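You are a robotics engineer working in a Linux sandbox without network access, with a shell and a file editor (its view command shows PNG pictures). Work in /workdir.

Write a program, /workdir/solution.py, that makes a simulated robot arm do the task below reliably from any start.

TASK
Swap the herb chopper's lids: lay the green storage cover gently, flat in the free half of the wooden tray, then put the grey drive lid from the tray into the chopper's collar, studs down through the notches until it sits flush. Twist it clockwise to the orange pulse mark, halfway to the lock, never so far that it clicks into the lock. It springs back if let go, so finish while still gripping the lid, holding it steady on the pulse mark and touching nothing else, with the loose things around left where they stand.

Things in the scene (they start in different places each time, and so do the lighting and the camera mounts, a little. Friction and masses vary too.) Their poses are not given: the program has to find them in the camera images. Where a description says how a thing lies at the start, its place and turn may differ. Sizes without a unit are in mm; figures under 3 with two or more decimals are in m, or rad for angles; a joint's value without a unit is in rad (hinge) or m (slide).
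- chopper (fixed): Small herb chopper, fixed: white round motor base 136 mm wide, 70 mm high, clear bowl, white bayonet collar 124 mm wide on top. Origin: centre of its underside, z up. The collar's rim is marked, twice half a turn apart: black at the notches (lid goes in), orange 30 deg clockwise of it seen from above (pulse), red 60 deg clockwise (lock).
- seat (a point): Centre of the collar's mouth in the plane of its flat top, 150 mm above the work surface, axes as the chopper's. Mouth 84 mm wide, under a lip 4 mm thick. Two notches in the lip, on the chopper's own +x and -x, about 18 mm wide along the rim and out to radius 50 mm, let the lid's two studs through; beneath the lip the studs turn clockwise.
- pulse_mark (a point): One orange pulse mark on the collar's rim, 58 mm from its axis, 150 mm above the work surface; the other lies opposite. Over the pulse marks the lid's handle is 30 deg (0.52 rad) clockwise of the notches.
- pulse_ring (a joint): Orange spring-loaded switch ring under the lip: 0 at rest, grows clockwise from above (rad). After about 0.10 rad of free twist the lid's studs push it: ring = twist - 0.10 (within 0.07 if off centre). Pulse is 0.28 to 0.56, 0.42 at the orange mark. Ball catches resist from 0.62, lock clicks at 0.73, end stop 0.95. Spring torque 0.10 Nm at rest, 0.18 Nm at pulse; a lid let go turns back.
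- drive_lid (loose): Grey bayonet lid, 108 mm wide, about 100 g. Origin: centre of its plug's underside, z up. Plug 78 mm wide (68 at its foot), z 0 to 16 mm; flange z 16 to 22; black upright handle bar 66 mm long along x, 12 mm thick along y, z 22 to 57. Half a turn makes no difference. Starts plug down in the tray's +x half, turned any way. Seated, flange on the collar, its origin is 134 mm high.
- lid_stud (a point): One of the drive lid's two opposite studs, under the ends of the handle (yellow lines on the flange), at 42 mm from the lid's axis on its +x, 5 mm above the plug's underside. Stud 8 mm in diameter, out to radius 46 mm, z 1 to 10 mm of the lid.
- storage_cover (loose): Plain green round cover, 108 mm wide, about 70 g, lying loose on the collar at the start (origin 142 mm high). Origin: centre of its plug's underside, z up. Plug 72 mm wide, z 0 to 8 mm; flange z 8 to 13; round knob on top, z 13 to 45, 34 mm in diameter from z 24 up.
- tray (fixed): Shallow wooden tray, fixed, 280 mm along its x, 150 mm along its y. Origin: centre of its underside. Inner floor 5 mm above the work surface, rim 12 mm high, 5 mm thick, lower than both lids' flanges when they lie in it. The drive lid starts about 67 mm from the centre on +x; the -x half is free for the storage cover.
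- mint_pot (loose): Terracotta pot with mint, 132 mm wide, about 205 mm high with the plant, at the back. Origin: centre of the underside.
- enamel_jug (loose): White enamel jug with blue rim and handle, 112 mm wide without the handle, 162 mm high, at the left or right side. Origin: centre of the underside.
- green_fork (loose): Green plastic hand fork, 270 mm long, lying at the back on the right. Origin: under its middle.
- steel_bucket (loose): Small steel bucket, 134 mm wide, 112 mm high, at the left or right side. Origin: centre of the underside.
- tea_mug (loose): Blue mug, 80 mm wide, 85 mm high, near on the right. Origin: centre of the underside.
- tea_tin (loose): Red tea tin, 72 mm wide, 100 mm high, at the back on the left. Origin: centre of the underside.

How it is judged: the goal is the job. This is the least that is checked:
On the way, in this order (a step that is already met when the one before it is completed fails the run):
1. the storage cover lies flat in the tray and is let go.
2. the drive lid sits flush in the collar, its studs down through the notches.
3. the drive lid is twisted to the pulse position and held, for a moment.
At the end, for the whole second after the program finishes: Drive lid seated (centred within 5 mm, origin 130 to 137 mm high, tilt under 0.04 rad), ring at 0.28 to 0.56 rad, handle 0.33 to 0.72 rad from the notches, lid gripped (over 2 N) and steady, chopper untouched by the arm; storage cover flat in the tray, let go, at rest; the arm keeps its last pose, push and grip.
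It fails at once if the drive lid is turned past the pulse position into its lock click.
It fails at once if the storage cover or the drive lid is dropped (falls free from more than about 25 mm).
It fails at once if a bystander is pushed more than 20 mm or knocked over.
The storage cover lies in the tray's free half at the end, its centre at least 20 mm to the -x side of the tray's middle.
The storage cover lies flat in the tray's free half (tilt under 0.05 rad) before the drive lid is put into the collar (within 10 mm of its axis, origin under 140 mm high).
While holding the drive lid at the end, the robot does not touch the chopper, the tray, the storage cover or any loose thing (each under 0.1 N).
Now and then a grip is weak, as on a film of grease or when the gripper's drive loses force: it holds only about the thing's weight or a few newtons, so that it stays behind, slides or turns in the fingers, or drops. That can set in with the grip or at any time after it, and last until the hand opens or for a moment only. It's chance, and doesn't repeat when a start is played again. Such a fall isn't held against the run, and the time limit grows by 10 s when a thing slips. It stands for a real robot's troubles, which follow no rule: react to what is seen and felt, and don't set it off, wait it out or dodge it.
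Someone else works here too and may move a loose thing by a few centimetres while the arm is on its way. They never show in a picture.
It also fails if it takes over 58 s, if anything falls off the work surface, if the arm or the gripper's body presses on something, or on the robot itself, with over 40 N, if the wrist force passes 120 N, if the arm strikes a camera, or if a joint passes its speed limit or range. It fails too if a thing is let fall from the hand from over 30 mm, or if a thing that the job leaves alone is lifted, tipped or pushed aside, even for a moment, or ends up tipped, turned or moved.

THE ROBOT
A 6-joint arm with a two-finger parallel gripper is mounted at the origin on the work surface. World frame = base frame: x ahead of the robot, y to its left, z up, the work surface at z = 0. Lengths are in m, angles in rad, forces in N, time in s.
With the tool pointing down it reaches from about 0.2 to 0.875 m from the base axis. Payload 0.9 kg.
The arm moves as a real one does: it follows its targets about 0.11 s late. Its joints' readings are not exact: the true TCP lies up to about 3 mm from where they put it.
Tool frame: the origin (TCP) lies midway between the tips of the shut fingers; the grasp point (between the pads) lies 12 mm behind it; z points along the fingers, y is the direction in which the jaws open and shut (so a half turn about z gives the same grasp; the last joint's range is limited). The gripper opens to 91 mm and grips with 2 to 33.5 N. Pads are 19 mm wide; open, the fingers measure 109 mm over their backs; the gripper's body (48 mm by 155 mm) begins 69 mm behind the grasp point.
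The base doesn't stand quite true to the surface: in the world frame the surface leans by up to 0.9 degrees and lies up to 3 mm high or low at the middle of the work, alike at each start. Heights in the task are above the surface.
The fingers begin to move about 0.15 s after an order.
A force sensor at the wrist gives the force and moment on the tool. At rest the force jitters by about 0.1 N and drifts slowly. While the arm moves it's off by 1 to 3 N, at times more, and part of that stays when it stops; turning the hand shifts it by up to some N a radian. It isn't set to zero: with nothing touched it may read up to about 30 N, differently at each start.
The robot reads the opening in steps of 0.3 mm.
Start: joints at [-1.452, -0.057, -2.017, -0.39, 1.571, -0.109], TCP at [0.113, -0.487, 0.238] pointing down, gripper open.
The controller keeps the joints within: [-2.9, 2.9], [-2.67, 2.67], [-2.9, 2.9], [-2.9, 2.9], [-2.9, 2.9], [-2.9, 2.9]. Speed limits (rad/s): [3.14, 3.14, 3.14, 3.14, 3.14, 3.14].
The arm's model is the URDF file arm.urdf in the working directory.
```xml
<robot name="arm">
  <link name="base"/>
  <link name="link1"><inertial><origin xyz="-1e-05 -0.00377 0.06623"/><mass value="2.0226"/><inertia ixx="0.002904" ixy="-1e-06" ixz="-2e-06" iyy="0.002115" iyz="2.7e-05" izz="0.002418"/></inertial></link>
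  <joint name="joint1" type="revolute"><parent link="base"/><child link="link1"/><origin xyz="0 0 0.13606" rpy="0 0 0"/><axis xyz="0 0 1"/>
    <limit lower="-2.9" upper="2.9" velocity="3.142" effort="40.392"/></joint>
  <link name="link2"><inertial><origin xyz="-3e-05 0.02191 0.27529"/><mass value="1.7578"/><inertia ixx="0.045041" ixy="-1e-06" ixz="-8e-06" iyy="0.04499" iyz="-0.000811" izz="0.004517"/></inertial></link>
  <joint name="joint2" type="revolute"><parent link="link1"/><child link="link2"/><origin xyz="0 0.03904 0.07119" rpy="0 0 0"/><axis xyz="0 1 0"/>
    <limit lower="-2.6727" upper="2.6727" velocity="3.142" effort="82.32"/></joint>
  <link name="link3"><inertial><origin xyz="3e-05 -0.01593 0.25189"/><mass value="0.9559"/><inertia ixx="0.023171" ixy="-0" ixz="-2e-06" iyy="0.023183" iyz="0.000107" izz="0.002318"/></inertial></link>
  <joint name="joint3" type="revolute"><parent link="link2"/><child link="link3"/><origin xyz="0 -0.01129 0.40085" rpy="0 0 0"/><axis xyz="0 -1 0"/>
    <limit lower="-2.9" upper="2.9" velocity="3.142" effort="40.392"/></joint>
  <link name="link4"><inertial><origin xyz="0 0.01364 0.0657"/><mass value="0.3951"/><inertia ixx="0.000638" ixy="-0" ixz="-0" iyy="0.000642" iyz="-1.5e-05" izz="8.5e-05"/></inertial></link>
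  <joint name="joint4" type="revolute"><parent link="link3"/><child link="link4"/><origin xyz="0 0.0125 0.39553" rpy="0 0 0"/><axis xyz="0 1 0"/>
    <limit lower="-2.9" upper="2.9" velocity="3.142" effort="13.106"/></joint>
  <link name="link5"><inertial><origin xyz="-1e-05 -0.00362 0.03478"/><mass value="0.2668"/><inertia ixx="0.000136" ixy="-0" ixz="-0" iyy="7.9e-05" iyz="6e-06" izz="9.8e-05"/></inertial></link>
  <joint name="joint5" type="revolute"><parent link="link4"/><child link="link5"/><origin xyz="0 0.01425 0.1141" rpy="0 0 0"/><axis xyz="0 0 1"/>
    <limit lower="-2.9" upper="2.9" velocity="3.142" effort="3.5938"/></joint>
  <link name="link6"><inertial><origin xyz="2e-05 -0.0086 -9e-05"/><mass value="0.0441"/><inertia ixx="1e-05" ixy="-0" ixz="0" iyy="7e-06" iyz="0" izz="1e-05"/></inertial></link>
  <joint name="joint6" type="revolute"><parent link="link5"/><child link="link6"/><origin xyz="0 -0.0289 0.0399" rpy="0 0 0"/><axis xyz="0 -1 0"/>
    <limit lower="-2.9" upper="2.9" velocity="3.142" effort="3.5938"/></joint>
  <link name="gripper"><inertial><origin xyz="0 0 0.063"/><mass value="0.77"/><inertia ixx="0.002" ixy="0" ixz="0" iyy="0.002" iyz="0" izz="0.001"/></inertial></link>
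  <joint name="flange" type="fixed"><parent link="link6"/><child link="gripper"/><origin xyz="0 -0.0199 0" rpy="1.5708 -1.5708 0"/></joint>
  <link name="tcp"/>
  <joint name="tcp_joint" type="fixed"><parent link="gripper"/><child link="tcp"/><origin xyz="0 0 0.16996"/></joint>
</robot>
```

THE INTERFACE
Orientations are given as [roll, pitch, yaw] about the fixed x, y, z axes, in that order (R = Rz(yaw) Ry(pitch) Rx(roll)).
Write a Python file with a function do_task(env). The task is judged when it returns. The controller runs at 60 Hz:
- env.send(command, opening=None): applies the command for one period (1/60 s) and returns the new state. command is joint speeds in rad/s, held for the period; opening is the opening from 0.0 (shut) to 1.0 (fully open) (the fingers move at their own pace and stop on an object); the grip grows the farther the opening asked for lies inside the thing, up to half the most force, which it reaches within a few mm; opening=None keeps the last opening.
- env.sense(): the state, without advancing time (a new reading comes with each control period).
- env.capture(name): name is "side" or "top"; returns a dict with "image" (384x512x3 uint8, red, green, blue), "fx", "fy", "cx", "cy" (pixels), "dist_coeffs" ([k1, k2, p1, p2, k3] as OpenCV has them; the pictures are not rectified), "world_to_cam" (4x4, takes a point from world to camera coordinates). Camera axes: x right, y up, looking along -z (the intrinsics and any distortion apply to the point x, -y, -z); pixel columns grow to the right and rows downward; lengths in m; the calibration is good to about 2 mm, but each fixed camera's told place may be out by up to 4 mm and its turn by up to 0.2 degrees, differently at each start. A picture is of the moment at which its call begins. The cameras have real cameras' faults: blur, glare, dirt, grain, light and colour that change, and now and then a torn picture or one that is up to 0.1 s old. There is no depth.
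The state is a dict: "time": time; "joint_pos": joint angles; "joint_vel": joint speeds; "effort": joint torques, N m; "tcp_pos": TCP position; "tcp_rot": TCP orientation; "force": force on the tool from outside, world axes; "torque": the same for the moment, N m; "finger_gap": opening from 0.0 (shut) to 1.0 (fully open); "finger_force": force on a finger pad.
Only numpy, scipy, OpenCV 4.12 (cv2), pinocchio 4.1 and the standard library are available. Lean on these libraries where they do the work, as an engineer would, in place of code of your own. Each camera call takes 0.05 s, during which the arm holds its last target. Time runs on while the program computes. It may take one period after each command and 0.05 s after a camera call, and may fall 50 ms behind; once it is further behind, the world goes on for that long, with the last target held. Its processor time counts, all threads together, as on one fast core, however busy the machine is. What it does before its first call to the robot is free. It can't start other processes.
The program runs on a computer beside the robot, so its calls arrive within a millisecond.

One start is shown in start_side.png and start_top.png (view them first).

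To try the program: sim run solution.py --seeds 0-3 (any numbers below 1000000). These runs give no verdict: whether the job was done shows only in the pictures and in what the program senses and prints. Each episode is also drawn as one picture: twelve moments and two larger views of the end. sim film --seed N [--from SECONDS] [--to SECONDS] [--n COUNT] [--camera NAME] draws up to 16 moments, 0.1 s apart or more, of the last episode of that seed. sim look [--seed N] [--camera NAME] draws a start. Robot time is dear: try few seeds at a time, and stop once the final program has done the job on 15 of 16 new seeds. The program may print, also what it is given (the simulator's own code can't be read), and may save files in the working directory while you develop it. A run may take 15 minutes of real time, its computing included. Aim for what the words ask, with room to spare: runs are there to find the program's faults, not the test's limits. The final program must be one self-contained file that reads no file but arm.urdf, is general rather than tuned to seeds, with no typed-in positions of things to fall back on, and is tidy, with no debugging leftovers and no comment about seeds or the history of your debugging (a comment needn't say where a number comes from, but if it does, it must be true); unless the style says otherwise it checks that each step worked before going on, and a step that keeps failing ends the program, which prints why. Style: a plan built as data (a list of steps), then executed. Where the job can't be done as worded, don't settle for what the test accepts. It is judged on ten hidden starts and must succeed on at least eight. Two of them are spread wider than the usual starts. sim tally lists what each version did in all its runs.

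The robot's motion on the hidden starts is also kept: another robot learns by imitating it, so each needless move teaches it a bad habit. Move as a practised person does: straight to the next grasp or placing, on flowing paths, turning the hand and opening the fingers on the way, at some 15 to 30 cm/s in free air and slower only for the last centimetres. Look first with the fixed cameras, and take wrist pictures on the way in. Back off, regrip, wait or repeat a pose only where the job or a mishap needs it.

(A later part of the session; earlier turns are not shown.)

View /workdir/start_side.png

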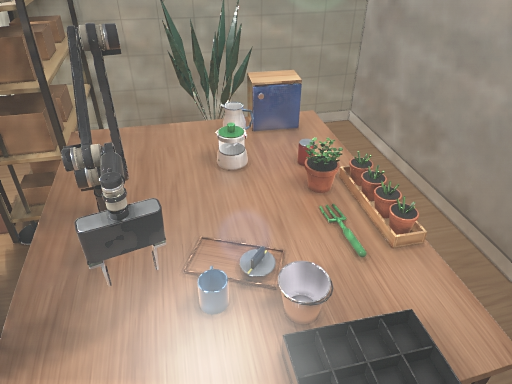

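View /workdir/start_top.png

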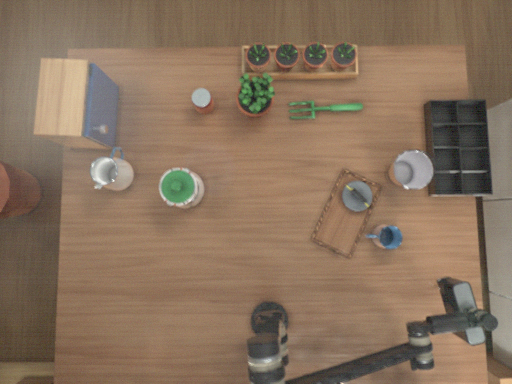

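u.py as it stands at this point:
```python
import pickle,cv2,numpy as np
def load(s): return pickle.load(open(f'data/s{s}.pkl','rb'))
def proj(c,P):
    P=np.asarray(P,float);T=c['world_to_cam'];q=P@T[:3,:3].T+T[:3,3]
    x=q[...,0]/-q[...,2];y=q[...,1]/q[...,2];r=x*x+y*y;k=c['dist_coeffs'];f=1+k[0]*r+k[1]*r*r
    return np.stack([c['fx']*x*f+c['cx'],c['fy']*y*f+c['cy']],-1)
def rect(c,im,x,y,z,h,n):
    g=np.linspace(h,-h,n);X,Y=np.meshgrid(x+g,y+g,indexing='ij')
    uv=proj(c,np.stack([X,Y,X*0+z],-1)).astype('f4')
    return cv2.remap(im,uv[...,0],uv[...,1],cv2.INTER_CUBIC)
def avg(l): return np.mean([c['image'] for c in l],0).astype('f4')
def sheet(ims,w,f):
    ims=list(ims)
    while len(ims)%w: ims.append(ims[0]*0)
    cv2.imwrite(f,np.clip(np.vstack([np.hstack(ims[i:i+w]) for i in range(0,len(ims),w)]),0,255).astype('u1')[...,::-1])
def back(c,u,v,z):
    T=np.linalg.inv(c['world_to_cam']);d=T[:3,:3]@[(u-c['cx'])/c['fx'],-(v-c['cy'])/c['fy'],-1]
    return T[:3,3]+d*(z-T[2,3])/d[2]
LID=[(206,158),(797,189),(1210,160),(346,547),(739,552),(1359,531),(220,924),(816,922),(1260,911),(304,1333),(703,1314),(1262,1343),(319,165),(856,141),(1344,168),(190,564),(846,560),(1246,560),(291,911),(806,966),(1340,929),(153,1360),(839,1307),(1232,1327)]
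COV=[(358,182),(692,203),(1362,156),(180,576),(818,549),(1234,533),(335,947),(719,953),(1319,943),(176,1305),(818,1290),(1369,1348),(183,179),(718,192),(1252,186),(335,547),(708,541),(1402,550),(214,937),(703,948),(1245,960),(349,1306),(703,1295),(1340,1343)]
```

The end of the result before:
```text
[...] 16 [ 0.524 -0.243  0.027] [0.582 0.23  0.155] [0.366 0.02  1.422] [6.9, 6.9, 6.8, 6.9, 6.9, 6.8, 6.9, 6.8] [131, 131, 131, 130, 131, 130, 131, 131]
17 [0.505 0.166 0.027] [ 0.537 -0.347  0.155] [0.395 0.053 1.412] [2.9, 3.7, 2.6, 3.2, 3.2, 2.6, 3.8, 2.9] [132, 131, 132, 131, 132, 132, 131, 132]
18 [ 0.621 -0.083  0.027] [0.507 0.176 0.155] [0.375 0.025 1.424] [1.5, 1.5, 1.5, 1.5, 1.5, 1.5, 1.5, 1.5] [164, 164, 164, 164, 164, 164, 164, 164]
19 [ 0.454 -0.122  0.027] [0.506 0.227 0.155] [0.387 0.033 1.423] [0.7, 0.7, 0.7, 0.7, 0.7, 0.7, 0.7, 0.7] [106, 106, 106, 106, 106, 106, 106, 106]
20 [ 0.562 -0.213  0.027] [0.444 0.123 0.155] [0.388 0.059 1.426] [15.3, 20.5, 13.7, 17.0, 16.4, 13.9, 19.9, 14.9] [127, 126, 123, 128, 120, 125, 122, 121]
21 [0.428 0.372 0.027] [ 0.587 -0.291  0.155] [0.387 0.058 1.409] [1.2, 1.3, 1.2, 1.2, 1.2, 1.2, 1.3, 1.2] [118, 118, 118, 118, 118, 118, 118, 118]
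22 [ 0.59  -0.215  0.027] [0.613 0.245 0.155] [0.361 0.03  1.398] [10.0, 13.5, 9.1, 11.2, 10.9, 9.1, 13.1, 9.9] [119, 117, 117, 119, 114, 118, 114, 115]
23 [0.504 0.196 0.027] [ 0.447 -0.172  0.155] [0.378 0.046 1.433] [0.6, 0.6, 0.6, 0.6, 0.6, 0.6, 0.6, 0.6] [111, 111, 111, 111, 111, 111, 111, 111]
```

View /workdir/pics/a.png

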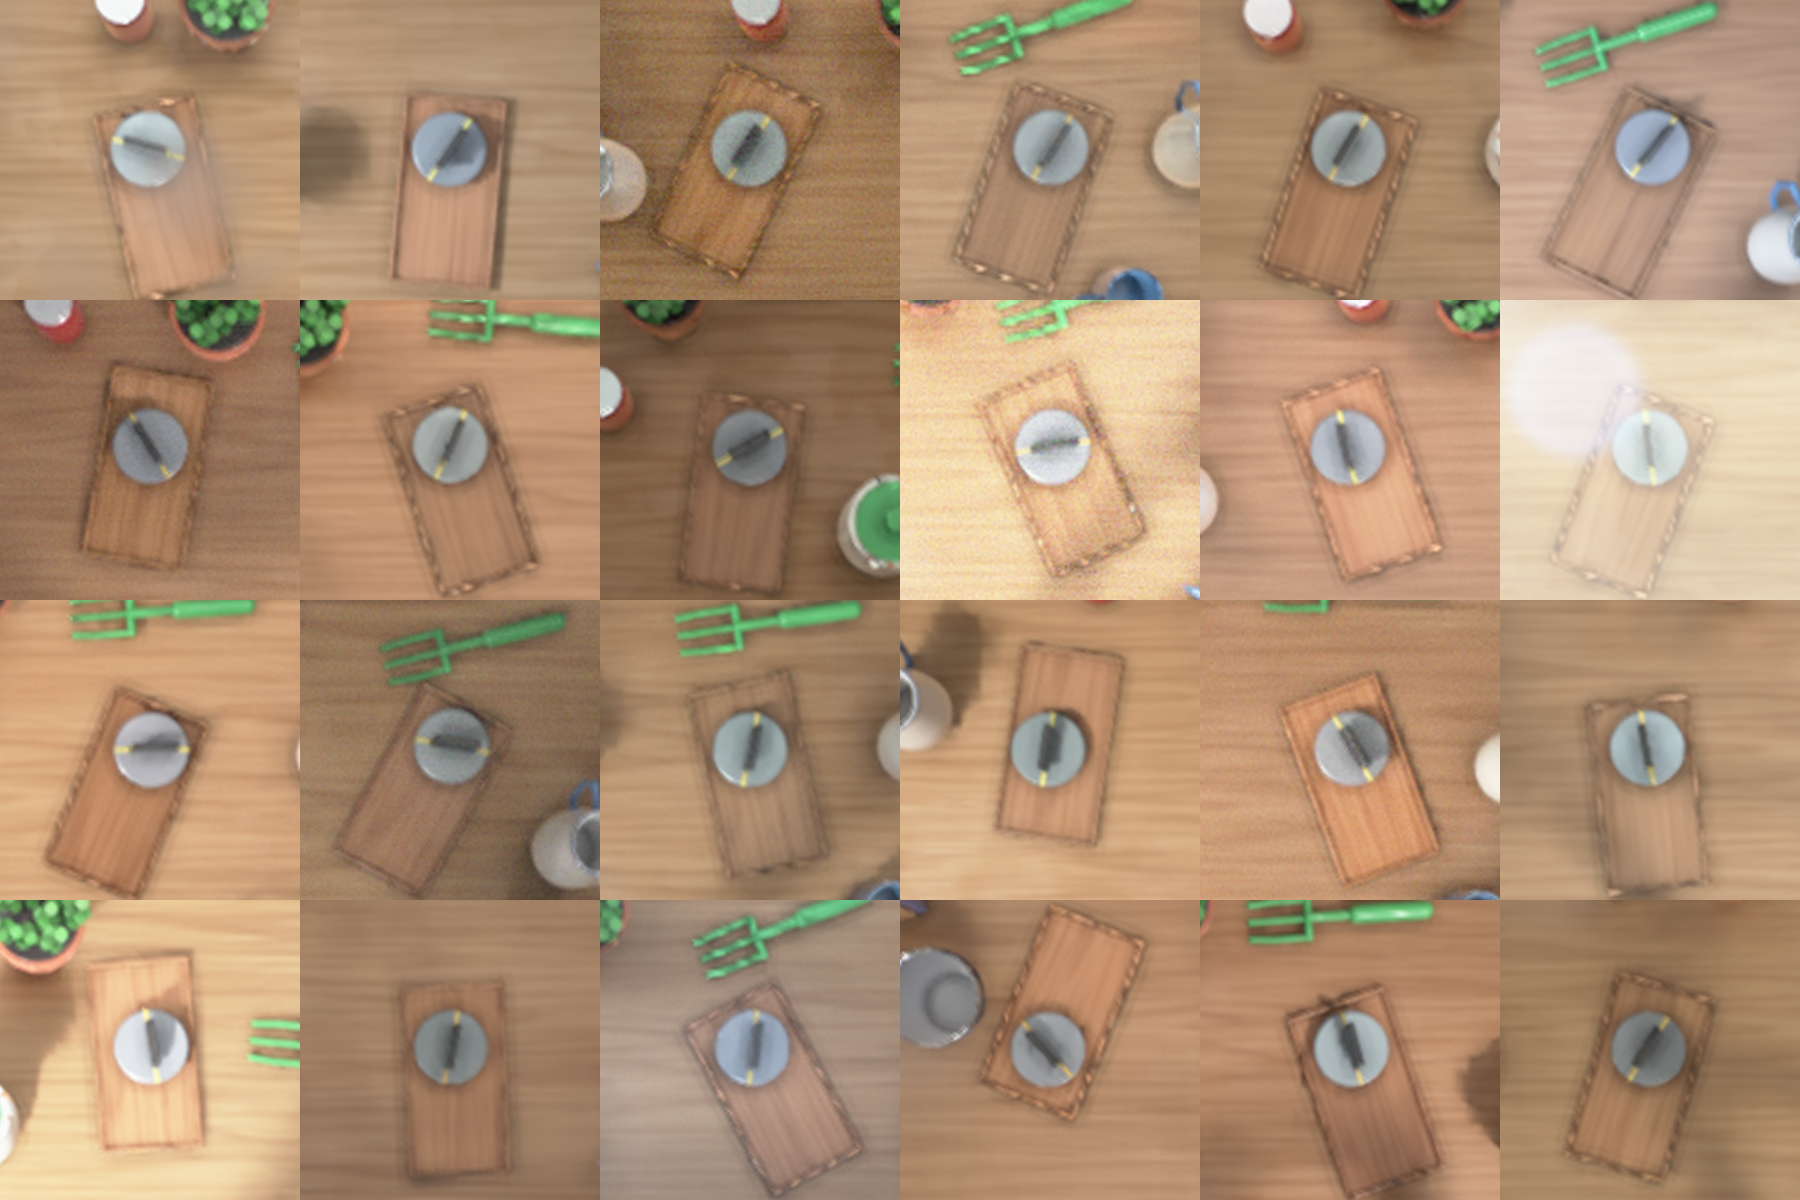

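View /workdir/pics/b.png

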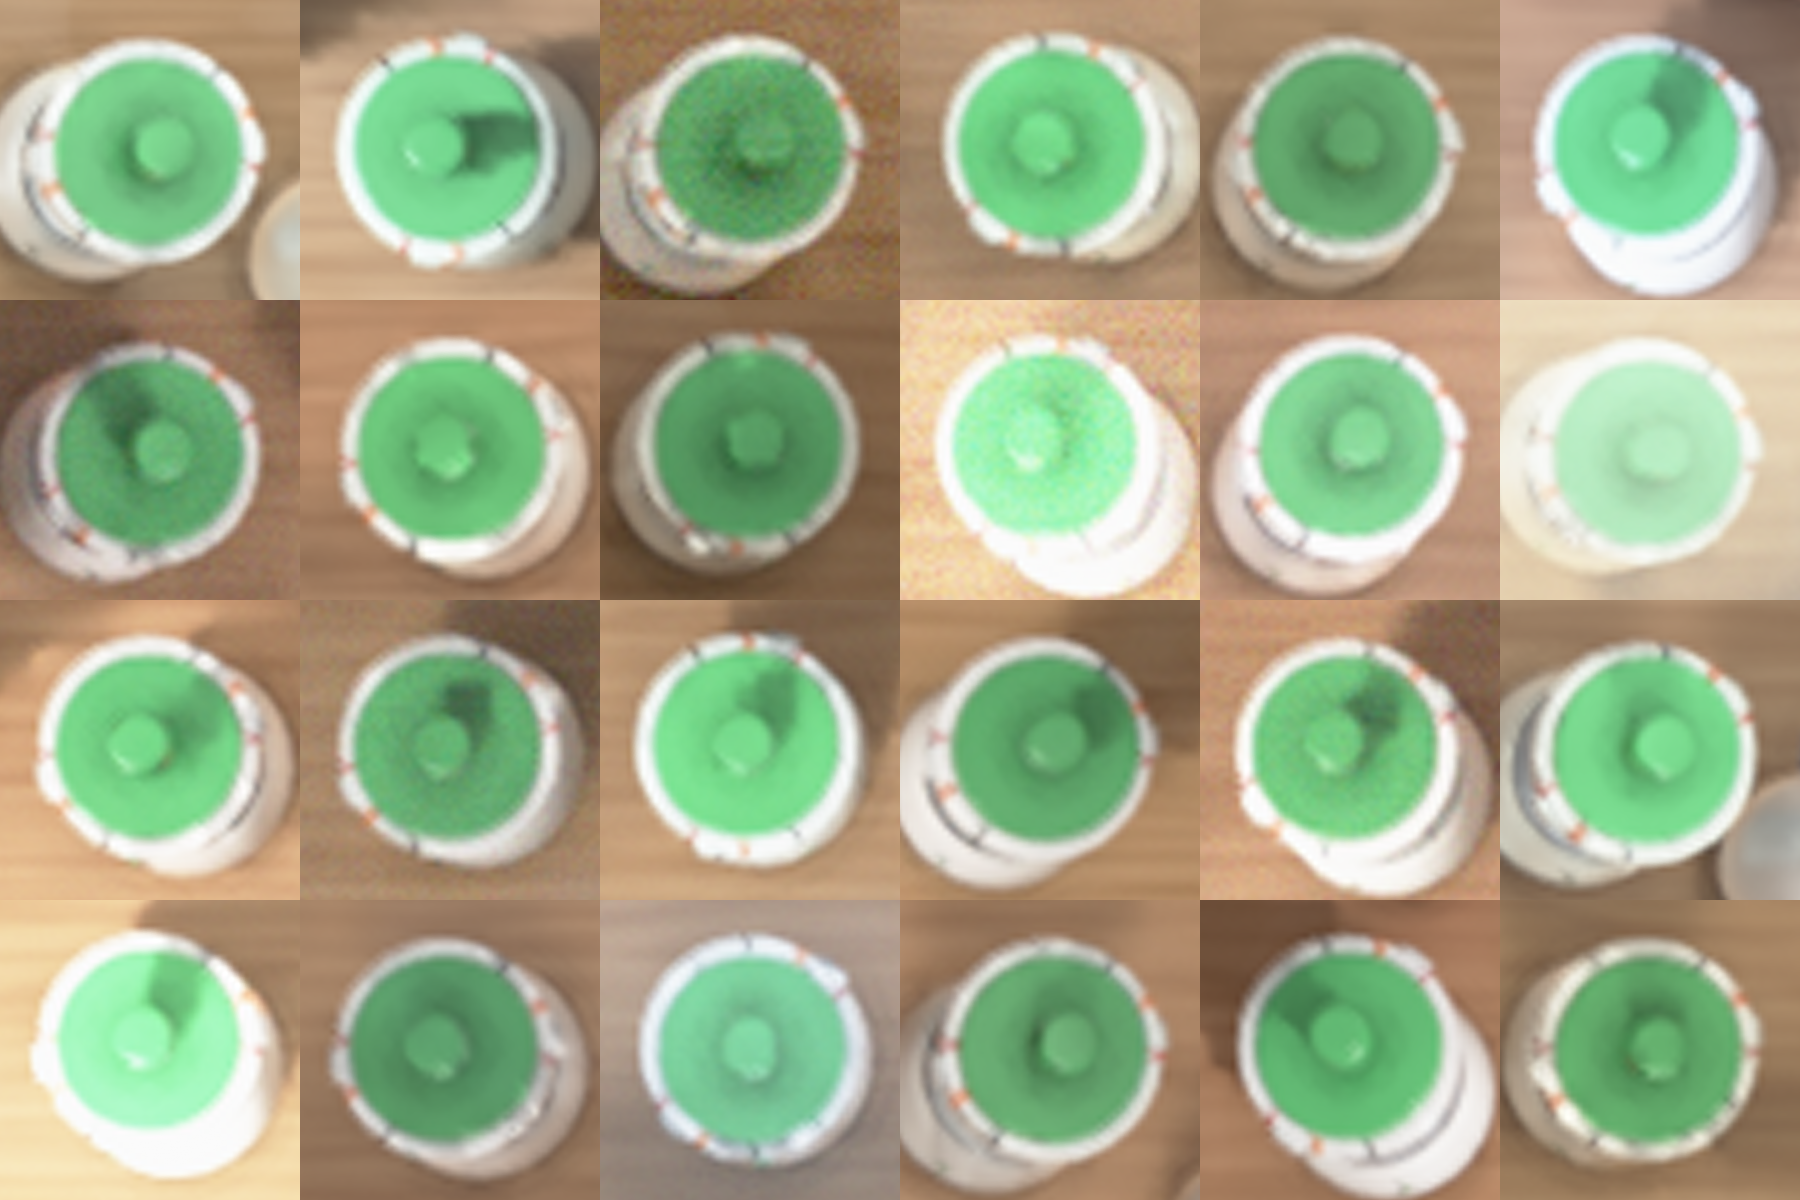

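```bash
cd /workdir; cat > vis.py <<'E'
import cv2
import numpy as np
from scipy import ndimage, optimize

FLANGE_R = 0.054
TRAY_HALF = np.array([0.140, 0.075])

def unit(a):
    return np.stack([np.cos(a), np.sin(a)], -1)

def rot2(a):
    return np.array([[np.cos(a), -np.sin(a)], [np.sin(a), np.cos(a)]])

def at_height(xy, z):
    xy = np.asarray(xy, float)
    return np.concatenate([xy, np.broadcast_to(z, xy.shape[:-1])[..., None]], -1)

class View:
    def __init__(self, shots):
        s = shots[0]
        self.image = np.mean([s["image"] for s in shots], axis=0, dtype=np.float32)
        self.pose = np.asarray(s["world_to_cam"])
        self.eye = np.linalg.inv(self.pose)[:3, 3]
        self.focal = np.array([s["fx"], s["fy"]])
        self.centre = np.array([s["cx"], s["cy"]])
        self.dist = s["dist_coeffs"]

    def project(self, points):
        p = points @ self.pose[:3, :3].T + self.pose[:3, 3]
        x, y = -p[..., 0] / p[..., 2], p[..., 1] / p[..., 2]
        k1, k2, p1, p2, k3 = self.dist
        r = x * x + y * y
        f = 1 + r * (k1 + r * (k2 + r * k3))
        u = x * f + 2 * p1 * x * y + p2 * (r + 2 * x * x)
        v = y * f + 2 * p2 * x * y + p1 * (r + 2 * y * y)
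        return np.stack([u, v], -1) * self.focal + self.centre

    def pixels(self, uv):
        grid = uv.reshape(-1, uv.shape[-2], 2).astype(np.float32)
        rgb = cv2.remap(self.image, grid, None, cv2.INTER_CUBIC, borderMode=cv2.BORDER_REPLICATE)
        return rgb.reshape(*uv.shape[:-1], 3)

    def colours(self, points):
        return self.pixels(self.project(points))

    def plan(self, centre, z, half, step, yaw=0.0):
        axes = [np.arange(-round(h / step), round(h / step) + 1) * step for h in half]
        xy = np.stack(np.meshgrid(*axes, indexing="ij"), -1) @ rot2(yaw).T + centre
        return self.colours(at_height(xy, z)), xy

def find_tray(top, lid):
    step=.002
    nx,ny=np.round((TRAY_HALF-.002)/step).astype(int)
    rgb,_=top.plan(lid,.012,(.28,.28),step)
    L=np.log(np.maximum(rgb,0)+10)
    F=np.dstack([L.mean(2),3*(L[...,0]-L[...,1])])
    c=F.shape[0]//2
    hx,hy=nx+52,ny+22
    def score(yaw):
        R=rot2(yaw)[::-1,::-1]
        M=np.c_[R,np.array([c,c])-R@[hy,hx]]
        f=cv2.warpAffine(F,M,(2*hy+1,2*hx+1),flags=cv2.INTER_LINEAR|cv2.WARP_INVERSE_MAP)
        tot=0
        for ax,n,m in((0,nx,ny),(1,ny,nx)):
            g=ndimage.uniform_filter1d(f,11,1-ax)
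            a,b=np.roll(g,3,ax),np.roll(g,-3,ax)
            ridge=(a+b)[...,0]/2-g[...,0]
            red=(a-b)[...,1]
            for sg in(1,-1):
                e=np.tanh((ridge+.3*sg*red)/.06)
                tot=tot+np.roll(ndimage.uniform_filter1d(e,2*m+1,1-ax),-sg*n,ax)
        t=tot[nx+3:-nx-3,ny+3:-ny-3]
        i=np.unravel_index(t.argmax(),t.shape)
        w=np.maximum(t-.9*t.max(),0); 
        d=(np.array(ndimage.center_of_mass(w))-np.array(t.shape)//2)*step
        return t.max()/4,lid+rot2(yaw)@d,yaw
    b=max((score(y) for y in np.arange(-np.pi/2,np.pi/2,.05)),key=lambda r:r[0])
    return max((score(y) for y in b[2]+np.linspace(-.04,.04,9)),key=lambda r:r[0])
E
python3 - <<'E'
from u import *;from vis import *;import time
cv2.setNumThreads(1)
A=[];B=[];P=[]
for s in range(24):
    d=load(s);c=d['top'][0];v=View(d['top'])
    p=back(c,LID[s][0]%512,LID[s][1]%384,.027)[:2]
    t=time.time();sc,ce,yaw=find_tray(v,p);print(s,round(sc,2),ce.round(3),round(yaw,2),((p-ce)@rot2(yaw)*1000).round(),round(time.time()-t,2))
    im,_=v.plan(ce,.012,(.16,.09),.001,yaw);
    L=np.log(im.mean(2));h=ndimage.gaussian_filter(L,(8,1))-ndimage.gaussian_filter(L,(8,7));B.append(np.dstack([128+h*3000]*3))
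    im=im.copy();
    for x in(15,165):
        for y in(20,300): cv2.circle(im,(x,y),2,(0,0,255),-1)
    A.append(im)
sheet(A,8,'pics/a.png');sheet(B,8,'pics/b.png')
E
```

View /workdir/pics/a.png

View /workdir/pics/b.png

```text
0 0.6 [0.516 0.172] 0.23 [75.  3.] 0.09
1 0.96 [ 0.412 -0.079] -0.09 [58.  8.] 0.09
2 0.85 [0.551 0.287] -0.45 [34. -7.] 0.08
3 0.88 [ 0.498 -0.258] -0.34 [63. -1.] 0.08
4 0.95 [0.49  0.157] -0.33 [68.  9.] 0.08
5 0.84 [ 0.554 -0.241] -0.46 [65.  2.] 0.08
6 0.83 [0.575 0.143] -0.17 [21.  5.] 0.08
7 0.75 [ 0.542 -0.141] 0.32 [65. -8.] 0.08
8 0.63 [0.565 0.088] -0.14 [70.  2.] 0.08
9 0.84 [ 0.484 -0.17 ] 0.42 [29.  9.] 0.09
10 0.8 [0.508 0.227] 0.35 [40.  9.] 0.08
11 0.49 [0.402 0.129] -0.38 [70. -0.] 0.09
12 0.9 [ 0.494 -0.173] -0.4 [75. -5.] 0.08
13 0.8 [ 0.591 -0.25 ] -0.5 [66. -9.] 0.09
14 0.74 [ 0.498 -0.226] 0.22 [37.  7.] 0.08
15 0.91 [0.502 0.262] -0.15 [-13.  14.] 0.09
16 0.96 [ 0.483 -0.259] 0.35 [44.  1.] 0.08
17 0.59 [0.445 0.17 ] 0.11 [ 60. -11.] 0.08
18 0.81 [ 0.618 -0.079] 0.09 [ 2. -5.] 0.08
19 0.76 [ 0.413 -0.126] 0.03 [41.  3.] 0.08
20 0.85 [ 0.508 -0.248] 0.48 [64.  6.] 0.08
21 0.89 [0.487 0.357] -0.38 [-60.  -8.] 0.08
22 0.97 [ 0.53  -0.233] 0.33 [63. -3.] 0.08
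23 0.85 [0.468 0.206] -0.28 [38.  0.] 0.08
```

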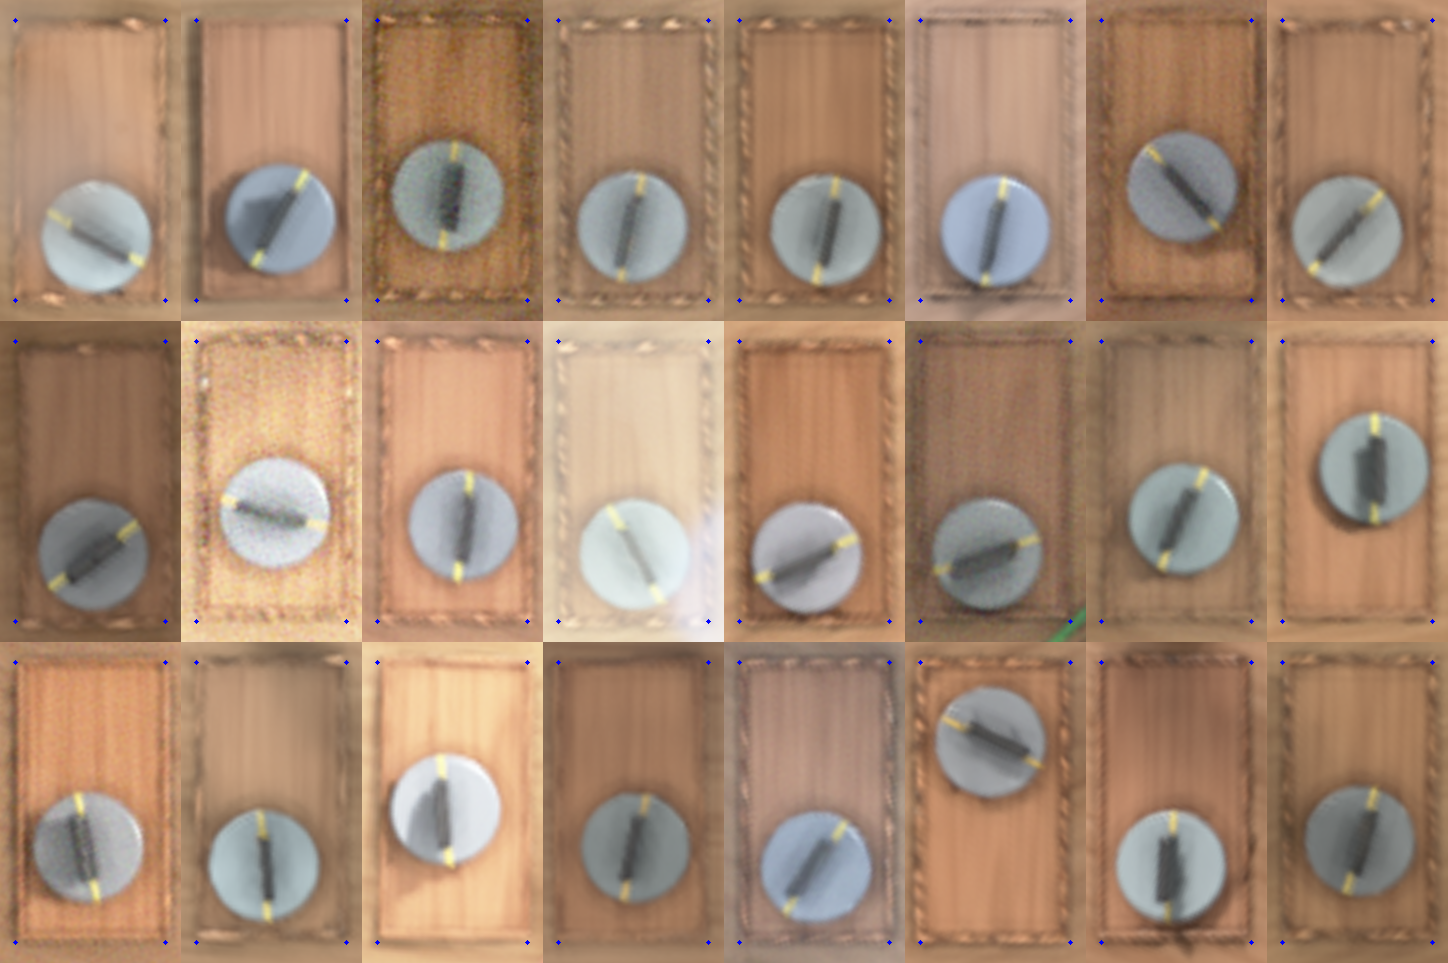

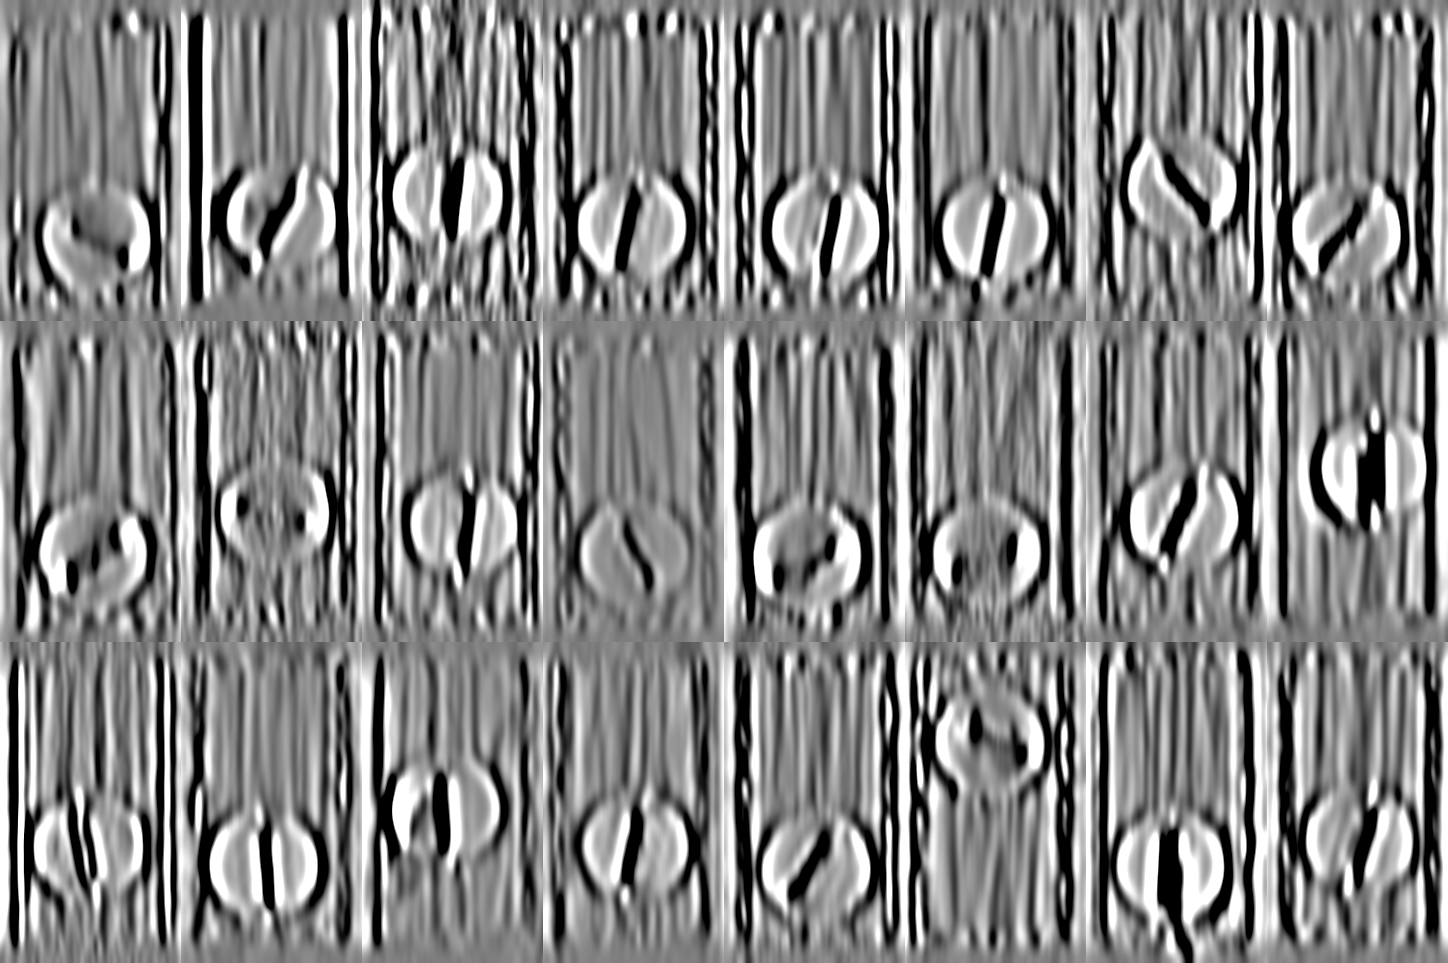

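```bash
cd /workdir; time sim look --seed 24 --camera top; ls pics; time (for s in $(seq 25 139); do sim look --seed $s --camera top >/dev/null; done); ls pics | wc -l; ls
```

```text
picture: /workdir/pics/look_1.png
a.png
b.png
look_1.png
side0.png
side12.png
top0.png
top12.png
z.png
123
arm.urdf
data
g.log
grab.py
pics
start_side.png
start_top.png
u.py
vis.py

real	0m2.302s
user	0m0.028s
sys	0m0.009s

real	4m15.974s
user	0m2.927s
sys	0m0.744s
```

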